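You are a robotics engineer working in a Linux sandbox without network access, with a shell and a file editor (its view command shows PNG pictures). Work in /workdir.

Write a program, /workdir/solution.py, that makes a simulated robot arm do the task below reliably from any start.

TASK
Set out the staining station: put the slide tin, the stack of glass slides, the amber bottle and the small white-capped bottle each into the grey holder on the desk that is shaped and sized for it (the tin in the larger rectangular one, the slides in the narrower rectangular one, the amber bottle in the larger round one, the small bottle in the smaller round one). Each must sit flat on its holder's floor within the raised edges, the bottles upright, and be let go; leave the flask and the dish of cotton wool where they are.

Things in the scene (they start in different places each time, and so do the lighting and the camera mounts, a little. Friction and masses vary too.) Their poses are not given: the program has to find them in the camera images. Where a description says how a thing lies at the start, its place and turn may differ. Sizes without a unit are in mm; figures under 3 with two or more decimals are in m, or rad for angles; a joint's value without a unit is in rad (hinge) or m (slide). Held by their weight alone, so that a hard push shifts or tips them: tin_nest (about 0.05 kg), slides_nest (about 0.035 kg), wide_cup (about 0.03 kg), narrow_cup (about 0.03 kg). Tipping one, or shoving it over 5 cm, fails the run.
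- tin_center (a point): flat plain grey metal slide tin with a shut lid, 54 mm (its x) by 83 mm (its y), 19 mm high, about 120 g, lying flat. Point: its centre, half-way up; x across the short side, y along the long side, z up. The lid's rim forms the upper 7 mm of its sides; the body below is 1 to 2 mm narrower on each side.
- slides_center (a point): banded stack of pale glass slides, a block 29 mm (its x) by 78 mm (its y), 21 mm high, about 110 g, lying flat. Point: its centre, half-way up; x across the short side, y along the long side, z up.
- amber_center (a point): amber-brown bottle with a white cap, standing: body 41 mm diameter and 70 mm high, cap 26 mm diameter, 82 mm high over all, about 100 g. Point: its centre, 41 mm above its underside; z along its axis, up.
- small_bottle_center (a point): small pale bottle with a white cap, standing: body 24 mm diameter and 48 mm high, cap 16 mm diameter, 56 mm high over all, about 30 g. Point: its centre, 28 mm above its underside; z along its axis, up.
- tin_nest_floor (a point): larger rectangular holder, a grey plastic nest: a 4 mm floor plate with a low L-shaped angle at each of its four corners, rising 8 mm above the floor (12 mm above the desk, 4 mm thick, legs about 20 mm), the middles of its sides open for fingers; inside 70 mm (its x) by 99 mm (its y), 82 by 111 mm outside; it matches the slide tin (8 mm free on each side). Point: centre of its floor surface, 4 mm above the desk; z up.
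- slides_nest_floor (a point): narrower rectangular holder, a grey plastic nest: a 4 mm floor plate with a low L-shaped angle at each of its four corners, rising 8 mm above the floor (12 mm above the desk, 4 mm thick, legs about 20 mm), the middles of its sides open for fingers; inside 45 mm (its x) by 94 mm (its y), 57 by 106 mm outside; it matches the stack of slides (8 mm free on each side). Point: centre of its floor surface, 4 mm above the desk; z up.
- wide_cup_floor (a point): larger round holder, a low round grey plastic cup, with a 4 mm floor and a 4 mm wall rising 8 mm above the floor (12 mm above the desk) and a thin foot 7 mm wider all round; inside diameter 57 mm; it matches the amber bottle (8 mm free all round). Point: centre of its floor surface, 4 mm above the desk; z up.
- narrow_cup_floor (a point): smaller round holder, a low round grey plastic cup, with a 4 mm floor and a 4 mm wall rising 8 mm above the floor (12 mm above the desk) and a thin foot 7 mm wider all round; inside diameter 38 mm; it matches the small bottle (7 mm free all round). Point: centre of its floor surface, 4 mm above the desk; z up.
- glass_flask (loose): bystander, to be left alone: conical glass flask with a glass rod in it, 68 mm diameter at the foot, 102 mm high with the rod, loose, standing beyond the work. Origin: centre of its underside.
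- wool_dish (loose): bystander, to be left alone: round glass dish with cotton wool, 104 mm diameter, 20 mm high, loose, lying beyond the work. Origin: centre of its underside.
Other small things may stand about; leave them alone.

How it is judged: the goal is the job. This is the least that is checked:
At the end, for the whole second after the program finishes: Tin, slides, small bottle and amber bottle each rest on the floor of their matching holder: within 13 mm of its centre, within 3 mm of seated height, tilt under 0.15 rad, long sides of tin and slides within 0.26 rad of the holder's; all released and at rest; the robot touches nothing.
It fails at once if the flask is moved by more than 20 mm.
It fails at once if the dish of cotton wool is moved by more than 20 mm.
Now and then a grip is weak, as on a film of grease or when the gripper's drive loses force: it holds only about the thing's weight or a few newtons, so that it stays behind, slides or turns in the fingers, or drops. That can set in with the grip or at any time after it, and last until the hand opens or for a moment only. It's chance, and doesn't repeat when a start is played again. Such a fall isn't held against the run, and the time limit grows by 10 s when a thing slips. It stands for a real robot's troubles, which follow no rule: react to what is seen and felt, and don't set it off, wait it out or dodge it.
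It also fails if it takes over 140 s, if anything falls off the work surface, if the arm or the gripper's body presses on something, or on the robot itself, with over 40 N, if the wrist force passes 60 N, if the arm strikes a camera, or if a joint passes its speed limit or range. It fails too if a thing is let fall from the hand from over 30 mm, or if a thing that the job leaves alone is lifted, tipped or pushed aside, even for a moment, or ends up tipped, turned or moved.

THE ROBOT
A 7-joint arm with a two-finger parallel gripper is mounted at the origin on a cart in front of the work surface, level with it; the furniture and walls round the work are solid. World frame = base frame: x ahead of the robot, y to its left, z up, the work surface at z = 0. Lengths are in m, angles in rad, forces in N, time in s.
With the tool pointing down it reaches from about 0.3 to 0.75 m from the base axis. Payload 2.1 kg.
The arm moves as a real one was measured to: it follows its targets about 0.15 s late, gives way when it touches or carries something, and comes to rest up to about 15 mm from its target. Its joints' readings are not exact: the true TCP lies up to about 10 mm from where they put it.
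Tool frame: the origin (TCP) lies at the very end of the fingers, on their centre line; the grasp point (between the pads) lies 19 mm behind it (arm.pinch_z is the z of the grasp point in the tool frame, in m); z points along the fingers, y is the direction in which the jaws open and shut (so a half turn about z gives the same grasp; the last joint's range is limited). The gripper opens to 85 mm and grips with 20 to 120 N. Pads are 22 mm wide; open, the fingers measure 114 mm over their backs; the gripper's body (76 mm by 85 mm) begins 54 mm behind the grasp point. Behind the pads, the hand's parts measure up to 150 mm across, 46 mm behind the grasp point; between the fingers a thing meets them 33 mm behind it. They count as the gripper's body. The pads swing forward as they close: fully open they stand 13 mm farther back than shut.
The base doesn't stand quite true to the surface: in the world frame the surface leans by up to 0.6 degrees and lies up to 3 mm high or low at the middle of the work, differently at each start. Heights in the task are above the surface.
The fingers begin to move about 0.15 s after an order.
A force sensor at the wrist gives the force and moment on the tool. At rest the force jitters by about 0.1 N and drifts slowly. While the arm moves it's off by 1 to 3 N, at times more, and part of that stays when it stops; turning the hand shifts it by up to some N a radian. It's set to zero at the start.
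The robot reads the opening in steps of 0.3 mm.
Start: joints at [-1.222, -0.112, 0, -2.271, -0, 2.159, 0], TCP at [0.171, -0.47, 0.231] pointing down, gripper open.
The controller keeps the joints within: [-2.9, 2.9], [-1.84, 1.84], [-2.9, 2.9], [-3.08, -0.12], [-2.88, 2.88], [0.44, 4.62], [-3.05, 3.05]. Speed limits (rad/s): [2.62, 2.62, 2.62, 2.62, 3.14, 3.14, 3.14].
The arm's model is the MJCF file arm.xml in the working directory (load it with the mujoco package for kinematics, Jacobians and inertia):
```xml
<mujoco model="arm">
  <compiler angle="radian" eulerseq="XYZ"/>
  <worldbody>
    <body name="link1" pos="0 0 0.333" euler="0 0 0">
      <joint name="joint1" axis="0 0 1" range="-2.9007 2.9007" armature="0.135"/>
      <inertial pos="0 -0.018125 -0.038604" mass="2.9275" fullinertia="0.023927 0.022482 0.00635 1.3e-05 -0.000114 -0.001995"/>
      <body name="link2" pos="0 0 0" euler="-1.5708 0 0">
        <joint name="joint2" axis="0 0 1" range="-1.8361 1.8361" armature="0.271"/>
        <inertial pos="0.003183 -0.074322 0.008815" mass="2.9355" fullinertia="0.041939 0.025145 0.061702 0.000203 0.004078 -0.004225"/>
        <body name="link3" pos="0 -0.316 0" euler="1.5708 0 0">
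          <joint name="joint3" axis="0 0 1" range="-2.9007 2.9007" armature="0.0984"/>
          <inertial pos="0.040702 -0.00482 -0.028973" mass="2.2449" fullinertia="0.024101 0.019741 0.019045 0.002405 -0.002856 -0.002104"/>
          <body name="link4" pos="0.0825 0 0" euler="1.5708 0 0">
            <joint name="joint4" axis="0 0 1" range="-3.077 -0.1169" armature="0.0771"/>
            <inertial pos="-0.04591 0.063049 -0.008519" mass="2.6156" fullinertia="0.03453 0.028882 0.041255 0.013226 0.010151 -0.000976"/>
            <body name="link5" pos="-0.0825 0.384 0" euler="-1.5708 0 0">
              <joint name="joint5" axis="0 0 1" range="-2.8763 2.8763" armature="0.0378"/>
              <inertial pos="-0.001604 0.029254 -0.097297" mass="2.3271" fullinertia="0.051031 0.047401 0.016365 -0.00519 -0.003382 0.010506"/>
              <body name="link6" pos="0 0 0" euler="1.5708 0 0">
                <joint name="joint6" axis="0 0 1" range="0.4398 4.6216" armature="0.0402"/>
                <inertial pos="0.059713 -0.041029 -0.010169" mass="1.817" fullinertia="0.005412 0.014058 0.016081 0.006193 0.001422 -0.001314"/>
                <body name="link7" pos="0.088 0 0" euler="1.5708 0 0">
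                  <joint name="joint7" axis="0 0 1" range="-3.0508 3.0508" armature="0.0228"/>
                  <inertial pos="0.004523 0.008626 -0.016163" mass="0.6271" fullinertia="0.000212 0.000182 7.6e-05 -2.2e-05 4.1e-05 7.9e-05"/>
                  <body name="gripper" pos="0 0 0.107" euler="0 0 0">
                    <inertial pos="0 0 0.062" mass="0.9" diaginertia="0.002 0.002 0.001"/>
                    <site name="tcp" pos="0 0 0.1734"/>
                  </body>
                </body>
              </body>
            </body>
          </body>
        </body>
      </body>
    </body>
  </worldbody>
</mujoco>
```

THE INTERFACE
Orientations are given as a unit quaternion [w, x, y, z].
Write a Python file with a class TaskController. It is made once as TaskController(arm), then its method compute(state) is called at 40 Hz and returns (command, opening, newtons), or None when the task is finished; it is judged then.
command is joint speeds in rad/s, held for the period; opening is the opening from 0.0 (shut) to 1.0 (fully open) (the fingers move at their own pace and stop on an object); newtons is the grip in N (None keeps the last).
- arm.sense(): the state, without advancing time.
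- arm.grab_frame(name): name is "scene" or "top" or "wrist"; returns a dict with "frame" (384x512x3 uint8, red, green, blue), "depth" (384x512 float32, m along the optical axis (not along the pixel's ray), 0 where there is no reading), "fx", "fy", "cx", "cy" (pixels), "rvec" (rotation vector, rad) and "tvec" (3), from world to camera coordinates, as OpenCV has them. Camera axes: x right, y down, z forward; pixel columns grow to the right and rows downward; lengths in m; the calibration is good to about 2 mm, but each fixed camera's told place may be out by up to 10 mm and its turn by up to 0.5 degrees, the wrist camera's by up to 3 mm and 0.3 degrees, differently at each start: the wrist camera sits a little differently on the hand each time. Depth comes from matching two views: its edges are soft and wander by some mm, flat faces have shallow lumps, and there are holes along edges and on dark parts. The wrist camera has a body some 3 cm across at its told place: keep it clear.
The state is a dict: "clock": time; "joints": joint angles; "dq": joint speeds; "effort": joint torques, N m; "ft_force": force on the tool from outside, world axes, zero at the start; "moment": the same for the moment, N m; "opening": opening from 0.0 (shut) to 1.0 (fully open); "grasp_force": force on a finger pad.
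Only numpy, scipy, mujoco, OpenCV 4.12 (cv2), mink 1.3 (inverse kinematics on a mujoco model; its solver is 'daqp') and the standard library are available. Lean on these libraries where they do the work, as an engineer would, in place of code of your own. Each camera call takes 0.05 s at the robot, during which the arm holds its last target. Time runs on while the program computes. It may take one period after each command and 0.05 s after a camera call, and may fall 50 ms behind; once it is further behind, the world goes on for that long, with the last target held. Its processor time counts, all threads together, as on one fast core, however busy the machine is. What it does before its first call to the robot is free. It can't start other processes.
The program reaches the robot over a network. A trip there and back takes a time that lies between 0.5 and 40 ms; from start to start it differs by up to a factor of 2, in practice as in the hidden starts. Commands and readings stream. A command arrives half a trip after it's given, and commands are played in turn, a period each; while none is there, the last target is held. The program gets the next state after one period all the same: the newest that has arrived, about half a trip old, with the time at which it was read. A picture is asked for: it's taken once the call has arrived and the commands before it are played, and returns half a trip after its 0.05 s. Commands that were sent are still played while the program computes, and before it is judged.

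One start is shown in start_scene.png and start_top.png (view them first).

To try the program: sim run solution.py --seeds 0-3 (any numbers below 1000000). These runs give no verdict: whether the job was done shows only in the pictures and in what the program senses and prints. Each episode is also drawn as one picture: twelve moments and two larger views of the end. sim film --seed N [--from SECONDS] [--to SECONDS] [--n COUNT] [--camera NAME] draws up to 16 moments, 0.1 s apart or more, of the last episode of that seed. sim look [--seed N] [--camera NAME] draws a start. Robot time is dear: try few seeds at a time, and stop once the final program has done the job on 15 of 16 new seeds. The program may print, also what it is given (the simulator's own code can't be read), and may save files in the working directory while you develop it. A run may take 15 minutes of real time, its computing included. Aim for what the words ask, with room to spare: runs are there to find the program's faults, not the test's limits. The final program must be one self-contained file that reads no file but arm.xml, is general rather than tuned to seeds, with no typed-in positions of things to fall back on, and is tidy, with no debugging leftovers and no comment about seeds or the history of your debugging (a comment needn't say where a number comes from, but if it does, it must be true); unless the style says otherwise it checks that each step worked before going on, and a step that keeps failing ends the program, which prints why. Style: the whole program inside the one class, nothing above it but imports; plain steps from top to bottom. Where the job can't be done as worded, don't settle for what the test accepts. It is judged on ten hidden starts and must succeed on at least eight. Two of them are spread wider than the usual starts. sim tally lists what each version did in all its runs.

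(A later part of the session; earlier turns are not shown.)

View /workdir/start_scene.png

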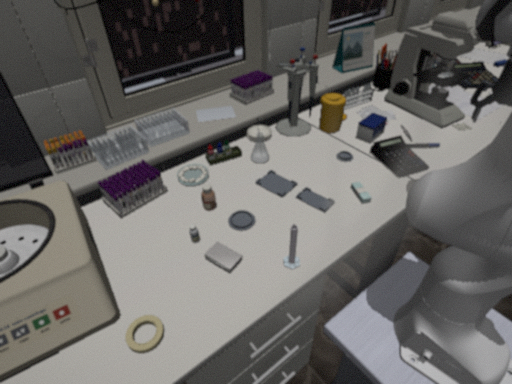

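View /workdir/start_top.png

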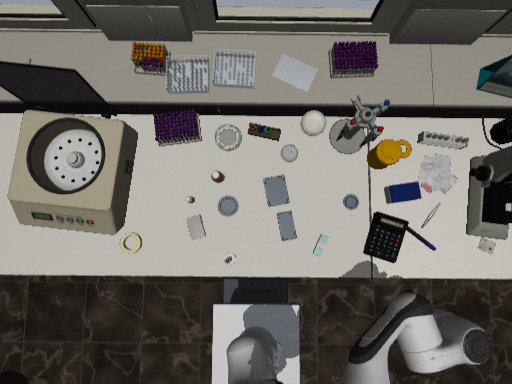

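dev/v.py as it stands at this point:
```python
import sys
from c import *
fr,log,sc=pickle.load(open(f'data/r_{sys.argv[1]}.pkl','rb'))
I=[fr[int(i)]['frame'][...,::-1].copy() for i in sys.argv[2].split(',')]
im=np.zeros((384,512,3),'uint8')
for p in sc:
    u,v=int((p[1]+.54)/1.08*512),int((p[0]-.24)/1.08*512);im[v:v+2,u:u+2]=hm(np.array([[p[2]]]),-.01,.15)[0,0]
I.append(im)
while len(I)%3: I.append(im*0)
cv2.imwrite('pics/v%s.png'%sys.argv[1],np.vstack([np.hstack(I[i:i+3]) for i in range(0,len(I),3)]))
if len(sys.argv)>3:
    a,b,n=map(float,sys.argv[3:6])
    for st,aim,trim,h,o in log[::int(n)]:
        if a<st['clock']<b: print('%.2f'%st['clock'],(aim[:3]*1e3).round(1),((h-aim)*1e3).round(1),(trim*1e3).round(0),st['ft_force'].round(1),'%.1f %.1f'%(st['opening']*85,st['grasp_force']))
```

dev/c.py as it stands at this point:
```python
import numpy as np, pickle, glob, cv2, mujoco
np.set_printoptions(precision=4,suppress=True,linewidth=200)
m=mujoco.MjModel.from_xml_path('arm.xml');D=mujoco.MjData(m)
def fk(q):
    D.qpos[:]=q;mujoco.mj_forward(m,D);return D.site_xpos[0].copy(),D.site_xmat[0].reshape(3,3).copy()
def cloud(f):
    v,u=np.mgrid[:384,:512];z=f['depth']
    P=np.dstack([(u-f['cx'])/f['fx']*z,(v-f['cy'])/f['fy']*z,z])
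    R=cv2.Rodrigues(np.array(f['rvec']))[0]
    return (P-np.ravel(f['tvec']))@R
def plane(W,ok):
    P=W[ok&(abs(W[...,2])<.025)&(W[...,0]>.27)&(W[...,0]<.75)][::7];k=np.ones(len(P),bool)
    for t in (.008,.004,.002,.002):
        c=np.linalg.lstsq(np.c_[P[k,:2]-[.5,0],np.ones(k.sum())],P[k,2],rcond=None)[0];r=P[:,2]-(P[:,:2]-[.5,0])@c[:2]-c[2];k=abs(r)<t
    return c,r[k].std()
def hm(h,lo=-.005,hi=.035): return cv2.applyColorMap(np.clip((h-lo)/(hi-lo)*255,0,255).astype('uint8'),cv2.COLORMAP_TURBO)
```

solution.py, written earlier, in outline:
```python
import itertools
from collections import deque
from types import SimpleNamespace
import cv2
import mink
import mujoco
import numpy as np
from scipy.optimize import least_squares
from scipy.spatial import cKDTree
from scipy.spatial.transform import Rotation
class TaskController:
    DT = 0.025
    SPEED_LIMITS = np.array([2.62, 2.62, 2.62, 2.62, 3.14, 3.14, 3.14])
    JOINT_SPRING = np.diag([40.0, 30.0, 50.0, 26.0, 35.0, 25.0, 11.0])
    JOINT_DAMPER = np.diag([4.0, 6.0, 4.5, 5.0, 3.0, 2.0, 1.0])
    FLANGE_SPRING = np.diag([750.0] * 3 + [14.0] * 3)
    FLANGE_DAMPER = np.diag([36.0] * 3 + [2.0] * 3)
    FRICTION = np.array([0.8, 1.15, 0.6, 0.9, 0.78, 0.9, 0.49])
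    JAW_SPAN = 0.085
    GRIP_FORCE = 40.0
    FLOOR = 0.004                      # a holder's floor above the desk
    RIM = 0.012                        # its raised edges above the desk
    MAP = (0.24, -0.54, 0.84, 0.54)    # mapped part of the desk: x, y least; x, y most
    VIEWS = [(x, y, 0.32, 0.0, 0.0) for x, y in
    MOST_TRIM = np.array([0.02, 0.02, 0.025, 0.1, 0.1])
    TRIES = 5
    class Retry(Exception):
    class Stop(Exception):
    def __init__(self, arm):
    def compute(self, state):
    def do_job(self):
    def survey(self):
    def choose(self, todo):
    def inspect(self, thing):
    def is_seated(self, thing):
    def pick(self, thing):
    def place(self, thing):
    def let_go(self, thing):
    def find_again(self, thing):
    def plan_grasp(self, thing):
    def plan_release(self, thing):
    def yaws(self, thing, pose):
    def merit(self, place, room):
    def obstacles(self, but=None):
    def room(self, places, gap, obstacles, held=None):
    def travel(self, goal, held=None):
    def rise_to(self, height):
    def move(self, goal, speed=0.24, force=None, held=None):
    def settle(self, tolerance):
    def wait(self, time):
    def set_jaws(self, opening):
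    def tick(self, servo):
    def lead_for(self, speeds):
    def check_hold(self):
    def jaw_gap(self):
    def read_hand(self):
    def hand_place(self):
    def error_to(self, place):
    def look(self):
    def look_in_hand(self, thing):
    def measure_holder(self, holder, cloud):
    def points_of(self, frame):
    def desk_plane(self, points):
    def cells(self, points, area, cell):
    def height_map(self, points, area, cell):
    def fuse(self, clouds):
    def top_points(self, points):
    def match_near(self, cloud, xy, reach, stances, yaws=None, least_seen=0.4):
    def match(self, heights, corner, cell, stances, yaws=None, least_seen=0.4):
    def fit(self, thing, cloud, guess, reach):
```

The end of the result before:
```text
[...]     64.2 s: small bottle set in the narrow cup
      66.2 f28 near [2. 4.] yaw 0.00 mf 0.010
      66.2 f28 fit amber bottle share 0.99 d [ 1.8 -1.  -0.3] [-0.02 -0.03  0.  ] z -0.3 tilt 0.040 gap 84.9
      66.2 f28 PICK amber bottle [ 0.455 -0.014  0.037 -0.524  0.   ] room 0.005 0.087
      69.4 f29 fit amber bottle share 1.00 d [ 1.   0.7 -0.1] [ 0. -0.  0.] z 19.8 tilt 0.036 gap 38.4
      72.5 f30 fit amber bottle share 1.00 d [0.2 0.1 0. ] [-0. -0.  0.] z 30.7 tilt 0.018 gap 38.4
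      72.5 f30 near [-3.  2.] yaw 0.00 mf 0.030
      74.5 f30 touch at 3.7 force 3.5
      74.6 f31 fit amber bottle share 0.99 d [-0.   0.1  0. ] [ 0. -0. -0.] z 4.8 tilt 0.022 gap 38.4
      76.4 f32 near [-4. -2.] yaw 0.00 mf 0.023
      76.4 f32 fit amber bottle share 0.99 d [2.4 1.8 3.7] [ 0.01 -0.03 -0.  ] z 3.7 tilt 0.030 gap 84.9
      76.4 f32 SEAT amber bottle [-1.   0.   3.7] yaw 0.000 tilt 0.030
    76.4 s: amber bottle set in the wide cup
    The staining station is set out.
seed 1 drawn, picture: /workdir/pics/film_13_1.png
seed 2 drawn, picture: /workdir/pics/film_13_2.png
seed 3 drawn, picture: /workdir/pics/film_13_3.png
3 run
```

```bash
cd /workdir; python dev/v.py 08283600 8,9,11,12,14 14.6 16.4 2;python dev/v.py 08283600 8,9,11,12,14 22.2 24.9 2; python dev/v.py 08247218 6,8; cat > dev/t.py <<'E'
from c import *
fr,log,sc=pickle.load(open(f'data/r_08247218.pkl','rb'))
print(sc[np.linalg.norm(sc[:,:2]-[.574,-.046],axis=1)<.085])
E
python dev/t.py | awk '$NF+0>0.02'
```

View /workdir/pics/v08283600.png

View /workdir/pics/v08247218.png

```text
14.65 [641.4 217.5   5.3] [-0.  -0.6  3.8  0.5 -0.6] [-1.  0.  4. -2. -8.] [-1.3 -1.5 -0.7] 82.1 0.0
14.70 [641.4 217.5   4.1] [ 0.2 -0.5  2.5  0.4 -0.6] [-1.  0.  4. -2. -8.] [-1.9 -0.1 -0.7] 82.1 0.0
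14.75 [641.4 217.5   3.5] [ 0.2 -0.5  1.4  0.4 -0.5] [-1.  0.  4. -2. -8.] [-1.6  0.4 -0.7] 82.1 0.0
14.80 [641.4 217.5   3.4] [ 0.3 -0.5  0.5  0.4 -0.4] [-1.  0.  4. -2. -8.] [-1.4 -1.  -0.8] 82.1 0.0
14.85 [641.4 217.5   3.3] [ 0.2 -0.5  0.1  0.5 -0.1] [-1.  0.  4. -2. -8.] [-1.8 -1.  -0.6] 82.1 0.0
14.90 [641.4 217.5   3.3] [ 0.2 -0.4  0.1  0.6 -0.2] [-1.  0.  4. -2. -8.] [-1.7 -1.  -0.2] 82.1 0.0
14.95 [641.4 217.5   3.3] [ 0.2 -0.3  0.1  0.7 -0.2] [-1.  1.  4. -2. -8.] [-1.4 -0.6 -0.6] 82.1 0.0
15.00 [641.4 217.5   3.3] [ 0.1 -0.2  0.1  0.8 -0.2] [-2.  1.  4. -3. -8.] [-1.6 -0.6 -0.3] 82.1 0.0
15.05 [641.4 217.5   3.3] [ 0.1 -0.2  0.1  1.  -0.2] [-2.  1.  4. -3. -8.] [-1.8 -1.2 -0.7] 82.1 0.0
15.10 [641.4 217.5   3.3] [ 0.1 -0.1  0.1  1.  -0.2] [-2.  1.  4. -3. -8.] [-1.7 -1.  -0.1] 82.1 0.0
15.15 [641.4 217.5   3.3] [ 0.1 -0.1  0.1  1.1 -0.2] [-2.  1.  4. -3. -8.] [-1.3 -0.7 -0.2] 82.1 0.0
15.20 [641.4 217.5   3.3] [ 0.1 -0.1  0.1  1.  -0.2] [-2.  1.  4. -3. -8.] [-1.4 -1.  -0.4] 82.1 0.0
15.25 [641.4 217.5   3.3] [ 0.1 -0.1  0.1  1.1 -0.3] [-2.  1.  4. -3. -8.] [-1.6 -0.7 -0.2] 82.1 0.0
15.30 [641.4 217.5   3.3] [ 0.1 -0.1  0.1  1.  -0.3] [-2.  1.  4. -3. -8.] [-1.6 -1.  -0.3] 82.1 0.0
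15.35 [641.4 217.5   3.3] [ 0.1 -0.1  0.1  1.  -0.3] [-2.  1.  4. -3. -8.] [-1.4 -0.8 -0.5] 79.8 0.0
15.40 [641.4 217.5   3.3] [ 0.1 -0.1  0.1  1.  -0.2] [-2.  1.  4. -3. -8.] [-1.6 -0.9 -0.5] 73.0 0.0
15.45 [641.4 217.5   3.3] [ 0.1 -0.1  0.1  1.1 -0.3] [-2.  1.  4. -3. -8.] [-1.6 -0.9 -0.2] 66.2 0.0
15.50 [641.4 217.5   3.3] [ 0.1 -0.1  0.1  1.1 -0.3] [-2.  1.  4. -3. -8.] [-1.3 -0.7 -0.4] 59.1 0.0
15.55 [641.4 217.5   3.3] [ 0.1 -0.1  0.2  0.9 -0.4] [-2.  1.  4. -3. -8.] [-11.5  -4.9  33.4] 51.6 34.7
15.60 [641.4 217.5   3.3] [ 0.7  0.2  1.3  1.1 -1.9] [-2.  1.  4. -3. -8.] [-0.5  0.2 -0.6] 51.2 42.8
15.65 [641.4 217.5   3.3] [ 0.6  0.2  1.1  1.2 -1.7] [-2.  1.  4. -3. -8.] [-0.6 -0.3 -1.2] 51.2 42.8
15.70 [641.4 217.5   3.3] [ 0.4  0.2  0.7  1.1 -1.2] [-2.  1.  4. -3. -8.] [-0.3 -0.7 -1.5] 51.2 42.8
15.75 [641.4 217.5   3.7] [ 0.4  0.1  0.3  1.1 -1.1] [-2.  1.  4. -3. -8.] [-1.3 -0.9  1.6] 51.2 42.6
15.80 [641.4 217.5   5.4] [ 0.4  0.1 -1.4  1.1 -1.1] [-2.  1.  4. -3. -8.] [-1.2 -0.9  2.1] 51.2 42.6
15.85 [641.4 217.5   8.8] [ 0.5  0.2 -4.8  1.1 -1.2] [-2.  1.  4. -3. -7.] [-0.9 -0.7  0.9] 51.2 42.5
15.90 [641.4 217.5  13.3] [ 0.7  0.3 -8.6  1.1 -1.9] [-2.  1.  4. -4. -7.] [-1.7 -1.1 -0.9] 51.2 40.8
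15.95 [641.4 217.5  17.8] [  1.1   0.4 -11.2   1.1  -2.7] [-2.  0.  4. -4. -7.] [-0.6 -1.2 -1.1] 51.2 36.6
16.00 [641.4 217.5  21.3] [  1.7   0.5 -10.8   1.1  -3.7] [-2.  0.  4. -4. -6.] [-0.4 -1.3 -1.7] 49.6 39.1
16.05 [641.4 217.5  23. ] [ 2.1  0.7 -7.3  1.2 -3.9] [-3.  0.  4. -4. -6.] [-3.5 -1.2  0.7] 47.5 2.5
16.10 [641.4 217.5  23.3] [ 2.   0.9 -2.3  1.5 -3.2] [-3.  0.  4. -4. -5.] [-2.2 -0.1 -1. ] 39.7 0.0
16.15 [641.4 217.5  23.3] [ 1.5  0.9  1.1  1.8 -1.8] [-3.  0.  4. -4. -5.] [-1.4 -0.4  0.9] 31.9 0.0
16.20 [641.4 217.5  23.3] [ 1.   0.7  2.2  1.9 -0.9] [-3.  0.  4. -4. -5.] [-1.1 -0.4  1.1] 23.8 0.0
16.25 [641.4 217.5  23.3] [0.4 0.5 1.6 1.9 0.2] [-3.  0.  4. -4. -5.] [-1.3 -0.8  0.4] 16.0 0.0
16.30 [641.4 217.5  23.3] [-0.2  0.3  0.9  1.8  1.5] [-3.  0.  4. -4. -5.] [-1.5 -0.7  0. ] 7.8 0.0
16.35 [641.4 217.5  23.5] [-0.4  0.3  0.5  1.9  1.8] [-3.  0.  4. -5. -5.] [-1.1 -0.6 -0.7] 0.7 0.0
22.22 [647.6 214.9   3.4] [ 0.  -0.1  0.8 -1.1 -0.2] [-1.  0.  5.  5. -6.] [-1.5 -0.7 -0.8] 82.1 0.0
22.27 [647.6 214.9   3.4] [-0.  -0.1  0.7 -1.1 -0. ] [-1.  0.  5.  5. -6.] [-1.6 -0.5 -0.2] 82.1 0.0
22.32 [647.6 214.9   3.4] [-0.  -0.1  0.7 -1.1 -0.1] [-1.  0.  5.  5. -6.] [-1.2 -0.5  0.1] 82.1 0.0
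22.37 [647.6 214.9   3.4] [-0.  -0.1  0.7 -1.1 -0.1] [-1.  0.  5.  5. -6.] [-1.3 -0.3 -0.3] 82.1 0.0
22.42 [647.6 214.9   3.4] [ 0.  -0.1  0.7 -1.1 -0.1] [-1.  0.  5.  6. -6.] [-1.5 -0.6  0.1] 82.1 0.0
22.47 [647.6 214.9   3.4] [-0.  -0.1  0.7 -1.1 -0.1] [-1.  0.  5.  6. -6.] [-1.4 -0.4  0.2] 82.1 0.0
22.52 [647.6 214.9   3.4] [-0.  -0.1  0.7 -1.1 -0.1] [-1.  0.  4.  6. -6.] [-1.3 -0.6 -0.2] 82.1 0.0
22.57 [647.6 214.9   3.4] [-0.  -0.1  0.7 -1.1 -0.1] [-1.  0.  4.  6. -6.] [-1.4 -0.4  0.2] 82.1 0.0
22.62 [647.6 214.9   3.4] [ 0.  -0.1  0.7 -1.1 -0.1] [-1.  0.  4.  6. -6.] [-1.2 -0.5 -0.1] 82.1 0.0
22.67 [647.6 214.9   3.4] [-0.  -0.1  0.7 -1.1 -0.1] [-1.  0.  4.  6. -6.] [-1.3 -0.4  0.2] 82.1 0.0
22.72 [647.6 214.9   3.4] [-0.  -0.1  0.7 -1.1 -0.1] [-1.  0.  4.  6. -6.] [-1.3 -0.5 -0. ] 82.1 0.0
22.77 [647.6 214.9   3.4] [-0.  -0.1  0.7 -1.1 -0.1] [-1.  0.  4.  6. -6.] [-1.1 -0.4 -0.2] 76.4 0.0
22.82 [647.6 214.9   3.4] [-0.  -0.1  0.7 -1.1 -0.1] [-1.  0.  4.  6. -6.] [-1.3 -0.6 -0.2] 69.6 0.0
22.87 [647.6 214.9   3.4] [-0.  -0.1  0.7 -1.1 -0.1] [-1.  0.  4.  6. -6.] [-1.4 -0.4 -0.4] 62.5 0.0
22.92 [647.6 214.9   3.4] [-0.  -0.1  0.7 -1.1 -0.1] [-1.  0.  4.  6. -6.] [-1.3 -0.3  0.1] 55.3 0.0
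22.97 [647.6 214.9   3.4] [ 0.4  0.2  1.6 -0.9 -1.2] [-1.  0.  4.  6. -6.] [-0.1 -0.1  0.7] 51.2 42.6
23.02 [647.6 214.9   3.4] [ 0.6  0.4  1.9 -0.7 -1.7] [-1.  0.  4.  6. -6.] [-0.1 -0.5 -1.6] 51.2 42.5
23.07 [647.6 214.9   3.4] [ 0.3  0.4  1.4 -0.6 -1.1] [-1.  0.  4.  6. -6.] [-1.1 -0.1 -1.8] 51.2 42.5
23.12 [647.6 214.9   3.4] [ 0.2  0.3  1.2 -0.6 -0.8] [-1.  0.  4.  6. -6.] [-0.9 -0.4 -0.2] 51.2 42.7
23.17 [647.6 214.9   4.3] [ 0.2  0.4  0.2 -0.6 -0.8] [-1.  0.  4.  6. -6.] [-1.  -0.2  0.5] 51.2 42.8
23.22 [647.6 214.9   7. ] [ 0.2  0.4 -2.4 -0.6 -0.8] [-2.  0.  4.  6. -6.] [-0.9 -0.4  0.4] 51.2 42.8
23.27 [647.6 214.9  11. ] [ 0.3  0.4 -6.4 -0.6 -0.9] [-2.  0.  4.  6. -6.] [-0.8 -0.4 -1.4] 51.2 42.5
23.32 [647.6 214.9  15.7] [  0.5   0.5 -10.3  -0.6  -1.6] [-2.  0.  4.  6. -6.] [-0.2 -0.8 -2.4] 51.2 42.5
23.37 [647.6 214.9  19.8] [  0.7   0.5 -12.3  -0.6  -1.8] [-2.  0.  4.  7. -5.] [-0.5 -1.3 -2.4] 51.2 42.5
23.42 [647.6 214.9  22.4] [  0.9   0.6 -11.2  -0.6  -1.6] [-2. -0.  4.  7. -5.] [-0.4 -1.  -2.7] 51.2 42.5
23.47 [647.6 214.9  23.3] [ 1.1  0.7 -7.6 -0.5 -1.4] [-2. -0.  4.  7. -5.] [-1.4  0.  -2.3] 51.2 42.5
23.52 [647.6 214.9  23.4] [ 1.3  0.7 -3.5 -0.5 -1.2] [-2. -0.  4.  7. -5.] [-1.2 -0.8 -0.6] 51.2 42.5
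23.57 [647.6 214.9  23.4] [ 1.3  0.7 -1.1 -0.5 -0.9] [-2. -0.  4.  7. -5.] [-0.7 -0.1 -0.7] 51.2 42.5
23.62 [647.6 214.9  23.4] [ 1.3  0.7 -0.5 -0.5 -1.2] [-2. -0.  4.  7. -5.] [-1.2 -0.6 -1.1] 51.2 42.5
23.67 [647.6 214.9  23.4] [ 1.1  0.6 -0.8 -0.5 -0.7] [-2. -0.  4.  7. -5.] [-1.4 -0.8 -2.1] 51.2 42.5
23.72 [647.6 214.9  23.4] [ 0.8  0.6 -1.  -0.5 -0.2] [-2. -0.  4.  7. -5.] [-1.6 -0.3 -2. ] 51.2 42.5
23.82 [647.6 214.9  24.6] [ 0.8  0.6 -2.1 -0.5 -0.3] [-2. -0.  4.  7. -5.] [-1.4 -0.4 -1.6] 51.2 42.5
23.88 [647.6 214.9  28. ] [ 0.8  0.6 -5.6 -0.5 -0.2] [-2. -0.  4.  7. -5.] [-1.5 -0.3 -1.4] 51.2 42.5
23.93 [647.6 214.9  33.5] [  0.9   0.6 -10.8  -0.5  -0.5] [-3. -1.  4.  7. -5.] [-1.7  0.3 -2.2] 51.2 42.5
23.98 [647.6 214.9  40.1] [  1.1   0.7 -15.8  -0.5  -1.1] [-3. -1.  4.  7. -4.] [-1.8 -0.6 -3. ] 51.2 42.5
24.02 [647.6 214.9  46.2] [  1.2   0.7 -18.   -0.4  -1. ] [-3. -1.  4.  7. -4.] [ 0.4  1.1 -2.9] 51.2 42.5
24.07 [647.6 214.9  50.8] [  1.3   0.7 -16.2  -0.4  -0.6] [-3. -1.  4.  7. -4.] [-0.2  0.6 -3.9] 51.2 42.5
24.12 [647.6 214.9  53. ] [  1.3   0.8 -10.9  -0.4  -0.3] [-3. -1.  4.  7. -4.] [-1.4  0.6 -1.3] 51.2 42.5
24.18 [647.6 214.9  53.5] [ 1.2  0.7 -4.3 -0.3 -0.1] [-3. -1.  4.  7. -4.] [-0.9 -0.3 -0. ] 51.2 42.5
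24.23 [647.6 214.8  53.5] [ 0.8  0.7  0.4 -0.   0.1] [-4. -1.  4.  7. -4.] [-1.1 -0.4  0.8] 51.2 42.5
24.27 [647.5 214.2  53.5] [0.2 1.2 2.  1.4 0.3] [-4. -1.  4.  7. -4.] [-1.   0.2  0.3] 51.2 42.5
24.32 [647.5 212.4  53.5] [-0.9  2.5  1.2  5.2  2.1] [-4. -1.  4.  7. -4.] [-0.3  0.1 -1.8] 51.2 42.5
24.38 [647.3 209.3  53.5] [-2.3  5.  -0.4 11.9  4.9] [-4. -1.  4.  7. -5.] [-0.8 -0.3 -1.9] 51.2 42.5
24.43 [647.1 204.5  53.5] [-2.8  8.7 -1.8 21.3  5.7] [-4. -1.  4.  7. -6.] [-2.2  0.3 -1.3] 51.2 42.5
24.48 [646.8 197.7  53.5] [-2.3 13.1 -2.8 32.7  5. ] [-4. -1.  4.  7. -7.] [-2.2  0.8 -1.9] 51.2 42.5
24.52 [646.4 189.   53.5] [-1.2 17.5 -3.4 45.4  3.8] [-4. -1.  4.  7. -7.] [-2.   2.  -0.9] 50.2 29.6
24.57 [645.9 178.2  53.5] [-0.1 21.7 -3.4 57.   2.9] [-4. -1.  4.  7. -8.] [-2.8  1.3  1. ] 43.1 0.0
24.62 [645.4 165.4  53.5] [ 1.  25.3 -3.1 67.2  2.5] [-4. -1.  4.  7. -8.] [-1.5  1.8  0.3] 35.3 0.1
24.68 [644.7 150.6  53.5] [ 1.8 28.8 -2.7 76.4  2.5] [-4. -1.  4.  7. -9.] [ 1.3 -0.6  1.1] 27.5 0.0
24.73 [643.9 134.1  53.5] [ 2.4 31.6 -2.2 84.5  3.1] [-4. -1.  4.  7. -9.] [-0.5  0.   0.3] 19.7 0.0
24.77 [643.1 116.   53.5] [ 2.8 34.1 -1.9 91.4  3.8] [ -4.  -1.   4.   7. -10.] [-0.1 -0.   0.7] 11.5 0.0
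24.82 [643.1 116.   53.6] [ 2.  16.8 -1.9 54.1  4.6] [ -4.  -1.   4.   7. -10.] [-1.   2.3 -2.1] 3.4 0.0
24.88 [643.1 116.   54.9] [ 1.  -2.1 -3.1 13.2  5.2] [ -4.  -1.   4.   7. -11.] [-0.7  0.5  1.4] 0.0 0.0
[[ 0.548  -0.08    0.0319]
 [ 0.548  -0.076   0.0319]
 [ 0.552  -0.068   0.0322]
 [ 0.564  -0.052   0.0321]
 [ 0.568  -0.048   0.3524]]
```

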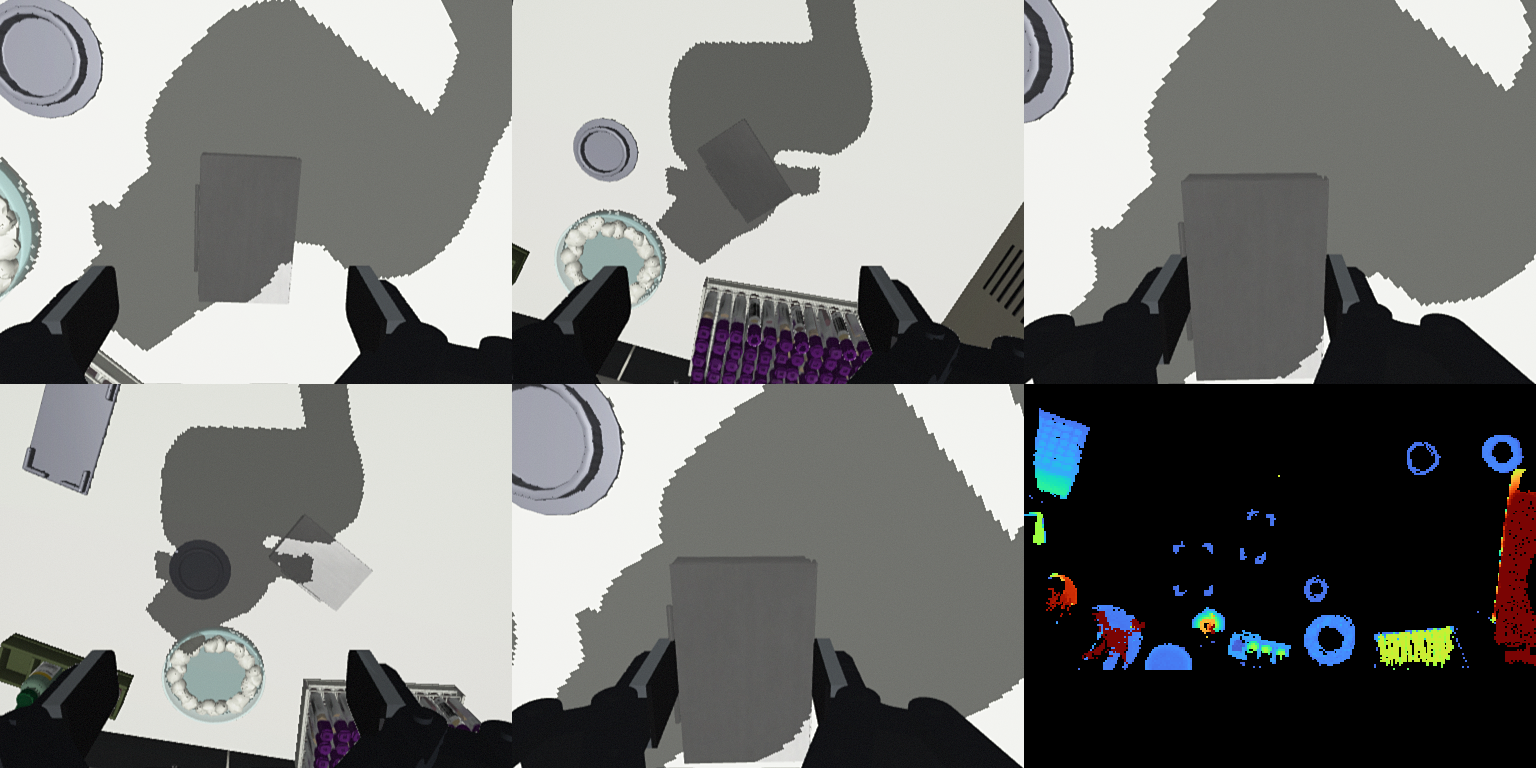

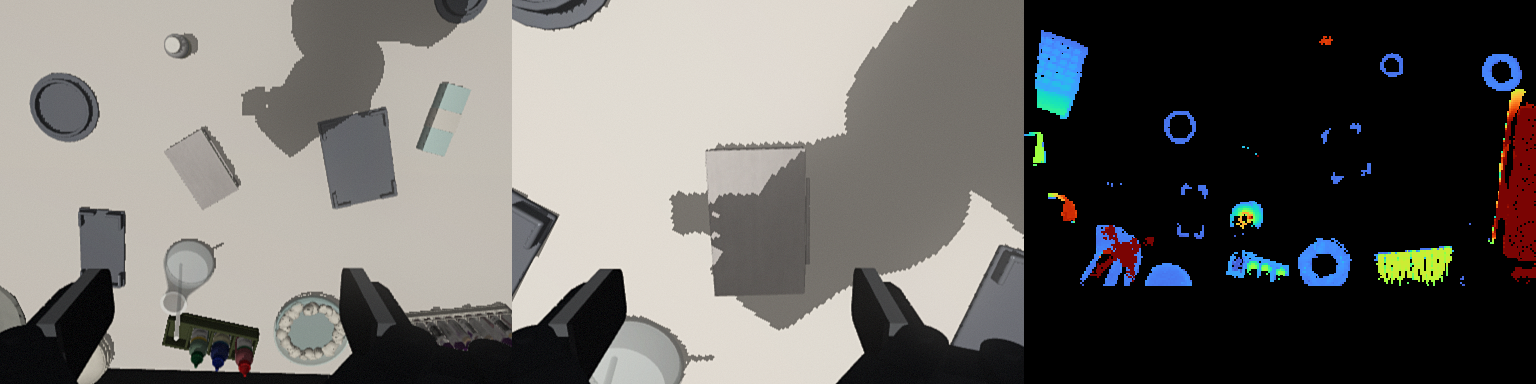

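```bash
cd /workdir; cat > dev/reach.py <<'E'
import sys;sys.path.insert(0,'.')
from c import *
from solution import TaskController as T
t=T(None)
lo,hi=m.jnt_range.T
for pitch in (-np.pi/4,np.pi/4):
  print('pitch',pitch,'yaw',np.arange(-2.8,2.81,.4).round(1))
  for r in (.35,.4,.45,.5,.55,.6,.65,.7,.75):
    row=[]
    for yaw in np.arange(-2.8,2.81,.4):
        q=np.array([0,-.112,0,-2.271,0,2.159,0]);t.target.update(q);t.state=dict(joints=q);t.aim=t.hand_place();t.forces.append(np.zeros(3));t.error_to=lambda p:np.zeros(5);worst=0;mg=9
        for g in ([r,0,.1,yaw,0],[r,0,.1,yaw,pitch],[r,0,.015,yaw,pitch]):
            for _ in t.move(g):
                P=t.target.get_transform_frame_to_world('tcp','site').as_matrix();E=np.linalg.inv(P)@t.pose_of(t.aim);worst=max(worst,np.linalg.norm(E[:3,3])+.1*np.linalg.norm(cv2.Rodrigues(E[:3,:3])[0]));mg=min(mg,(t.target.q-lo).min(),(hi-t.target.q).min())
        w=np.hypot(r+.28*np.sin(pitch)*np.cos(yaw),.28*np.sin(pitch)*np.sin(yaw))
        row.append('%s%.2f/%.1f'%('X' if worst>.003 or mg<.12 else ' ',w,t.target.q[3]))
    print(r,' '.join(row))
E
python dev/reach.py
```

```text
pitch -0.7853981633974483 yaw [-2.8 -2.4 -2.  -1.6 -1.2 -0.8 -0.4 -0.   0.4  0.8  1.2  1.6  2.   2.4  2.8]
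0.35 X0.54/-2.2  0.51/-2.2  0.47/-2.4  0.41/-2.6  0.33/-2.7 X0.26/-2.9 X0.18/-3.0 X0.15/-3.0 X0.18/-3.0 X0.26/-2.9  0.33/-2.7  0.41/-2.6  0.47/-2.4  0.51/-2.2 X0.54/-2.2
0.4 X0.59/-2.0  0.56/-2.1  0.51/-2.2  0.45/-2.4  0.38/-2.6 X0.30/-2.8 X0.23/-2.9 X0.20/-3.0 X0.23/-2.9 X0.30/-2.8  0.38/-2.6  0.45/-2.4  0.51/-2.2  0.56/-2.1 X0.59/-2.0
0.45 X0.64/-1.7  0.61/-1.9  0.56/-2.1  0.50/-2.3  0.42/-2.5 X0.34/-2.6 X0.28/-2.7 X0.25/-2.9 X0.28/-2.7 X0.34/-2.6  0.42/-2.5  0.50/-2.3  0.56/-2.1  0.61/-1.9 X0.64/-1.7
0.5 X0.69/-1.5  0.66/-1.7  0.61/-1.9  0.54/-2.1  0.47/-2.3 X0.39/-2.5 X0.33/-2.5  0.30/-2.8 X0.33/-2.5 X0.39/-2.5  0.47/-2.3  0.54/-2.1  0.61/-1.9  0.66/-1.7 X0.69/-1.5
0.55 X0.74/-1.1  0.71/-1.4  0.66/-1.7  0.59/-2.0  0.51/-2.2 X0.44/-2.3 X0.38/-2.4  0.35/-2.6 X0.38/-2.4 X0.44/-2.3  0.51/-2.2  0.59/-2.0  0.66/-1.7  0.71/-1.4 X0.74/-1.1
0.6 X0.79/-0.5  0.76/-1.0  0.71/-1.4  0.64/-1.8  0.56/-2.0  0.48/-2.2 X0.42/-2.2  0.40/-2.5 X0.42/-2.2  0.48/-2.2  0.56/-2.0  0.64/-1.8  0.71/-1.4  0.76/-1.0 X0.79/-0.5
0.65 X0.84/-0.5 X0.81/-0.5  0.75/-1.1  0.68/-1.6  0.61/-1.9  0.53/-2.0 X0.47/-2.3  0.45/-2.3 X0.47/-2.3  0.53/-2.0  0.61/-1.9  0.68/-1.6  0.75/-1.1 X0.81/-0.5 X0.84/-0.5
0.7 X0.89/-0.5 X0.86/-0.5 X0.80/-0.5  0.73/-1.3  0.65/-1.7  0.58/-1.9 X0.52/-2.1  0.50/-2.2 X0.52/-2.1  0.58/-1.9  0.65/-1.7  0.73/-1.3 X0.80/-0.5 X0.86/-0.5 X0.89/-0.5
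0.75 X0.94/-0.5 X0.91/-0.5 X0.85/-0.5  0.78/-0.9  0.70/-1.4  0.63/-1.7  0.57/-1.7  0.55/-2.0  0.57/-1.7  0.63/-1.7  0.70/-1.4  0.78/-0.9 X0.85/-0.5 X0.91/-0.5 X0.94/-0.5
pitch 0.7853981633974483 yaw [-2.8 -2.4 -2.  -1.6 -1.2 -0.8 -0.4 -0.   0.4  0.8  1.2  1.6  2.   2.4  2.8]
0.35 X0.18/-3.0 X0.24/-2.9  0.32/-2.8  0.40/-2.6  0.46/-2.4  0.51/-2.3  0.54/-2.2  0.55/-2.1  0.54/-2.2  0.51/-2.3  0.46/-2.4  0.40/-2.6  0.32/-2.8 X0.24/-2.9 X0.18/-3.0
0.4 X0.22/-2.9 X0.29/-2.8  0.37/-2.6  0.44/-2.5  0.51/-2.3  0.56/-2.1  0.59/-2.0  0.60/-1.9  0.59/-2.0  0.56/-2.1  0.51/-2.3  0.44/-2.5  0.37/-2.6 X0.29/-2.8 X0.22/-2.9
0.45 X0.27/-2.7 X0.33/-2.6  0.41/-2.5  0.49/-2.3  0.55/-2.1  0.60/-1.9  0.64/-1.8  0.65/-1.7  0.64/-1.8  0.60/-1.9  0.55/-2.1  0.49/-2.3  0.41/-2.5 X0.33/-2.6 X0.27/-2.7
0.5 X0.32/-2.5 X0.38/-2.5  0.45/-2.4  0.53/-2.2  0.60/-1.9  0.65/-1.7  0.69/-1.5  0.70/-1.4  0.69/-1.5  0.65/-1.7  0.60/-1.9  0.53/-2.2  0.45/-2.4 X0.38/-2.5 X0.32/-2.5
0.55 X0.37/-2.4 X0.43/-2.4  0.50/-2.2  0.58/-2.0  0.65/-1.7  0.70/-1.4  0.74/-1.2  0.75/-1.1  0.74/-1.2  0.70/-1.4  0.65/-1.7  0.58/-2.0  0.50/-2.2 X0.43/-2.4 X0.37/-2.4
0.6 X0.42/-2.5  0.47/-2.2  0.55/-2.1  0.63/-1.8  0.70/-1.5  0.75/-1.1 X0.79/-0.5 X0.80/-0.4 X0.79/-0.5  0.75/-1.1  0.70/-1.5  0.63/-1.8  0.55/-2.1  0.47/-2.2 X0.42/-2.5
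0.65 X0.47/-2.3  0.52/-2.1  0.60/-1.9  0.67/-1.6  0.74/-1.2 X0.80/-0.4 X0.84/-0.5 X0.85/-0.4 X0.84/-0.5 X0.80/-0.4  0.74/-1.2  0.67/-1.6  0.60/-1.9  0.52/-2.1 X0.47/-2.3
0.7 X0.52/-2.2  0.57/-1.9  0.64/-1.7  0.72/-1.3  0.79/-0.5 X0.85/-0.4 X0.89/-0.4 X0.90/-0.5 X0.89/-0.4 X0.85/-0.4  0.79/-0.5  0.72/-1.3  0.64/-1.7  0.57/-1.9 X0.52/-2.2
0.75  0.57/-1.7  0.62/-1.7  0.69/-1.5  0.77/-1.0 X0.84/-0.4 X0.90/-0.5 X0.94/-0.5 X0.95/-0.5 X0.94/-0.5 X0.90/-0.5 X0.84/-0.4  0.77/-1.0  0.69/-1.5  0.62/-1.7  0.57/-1.7
```

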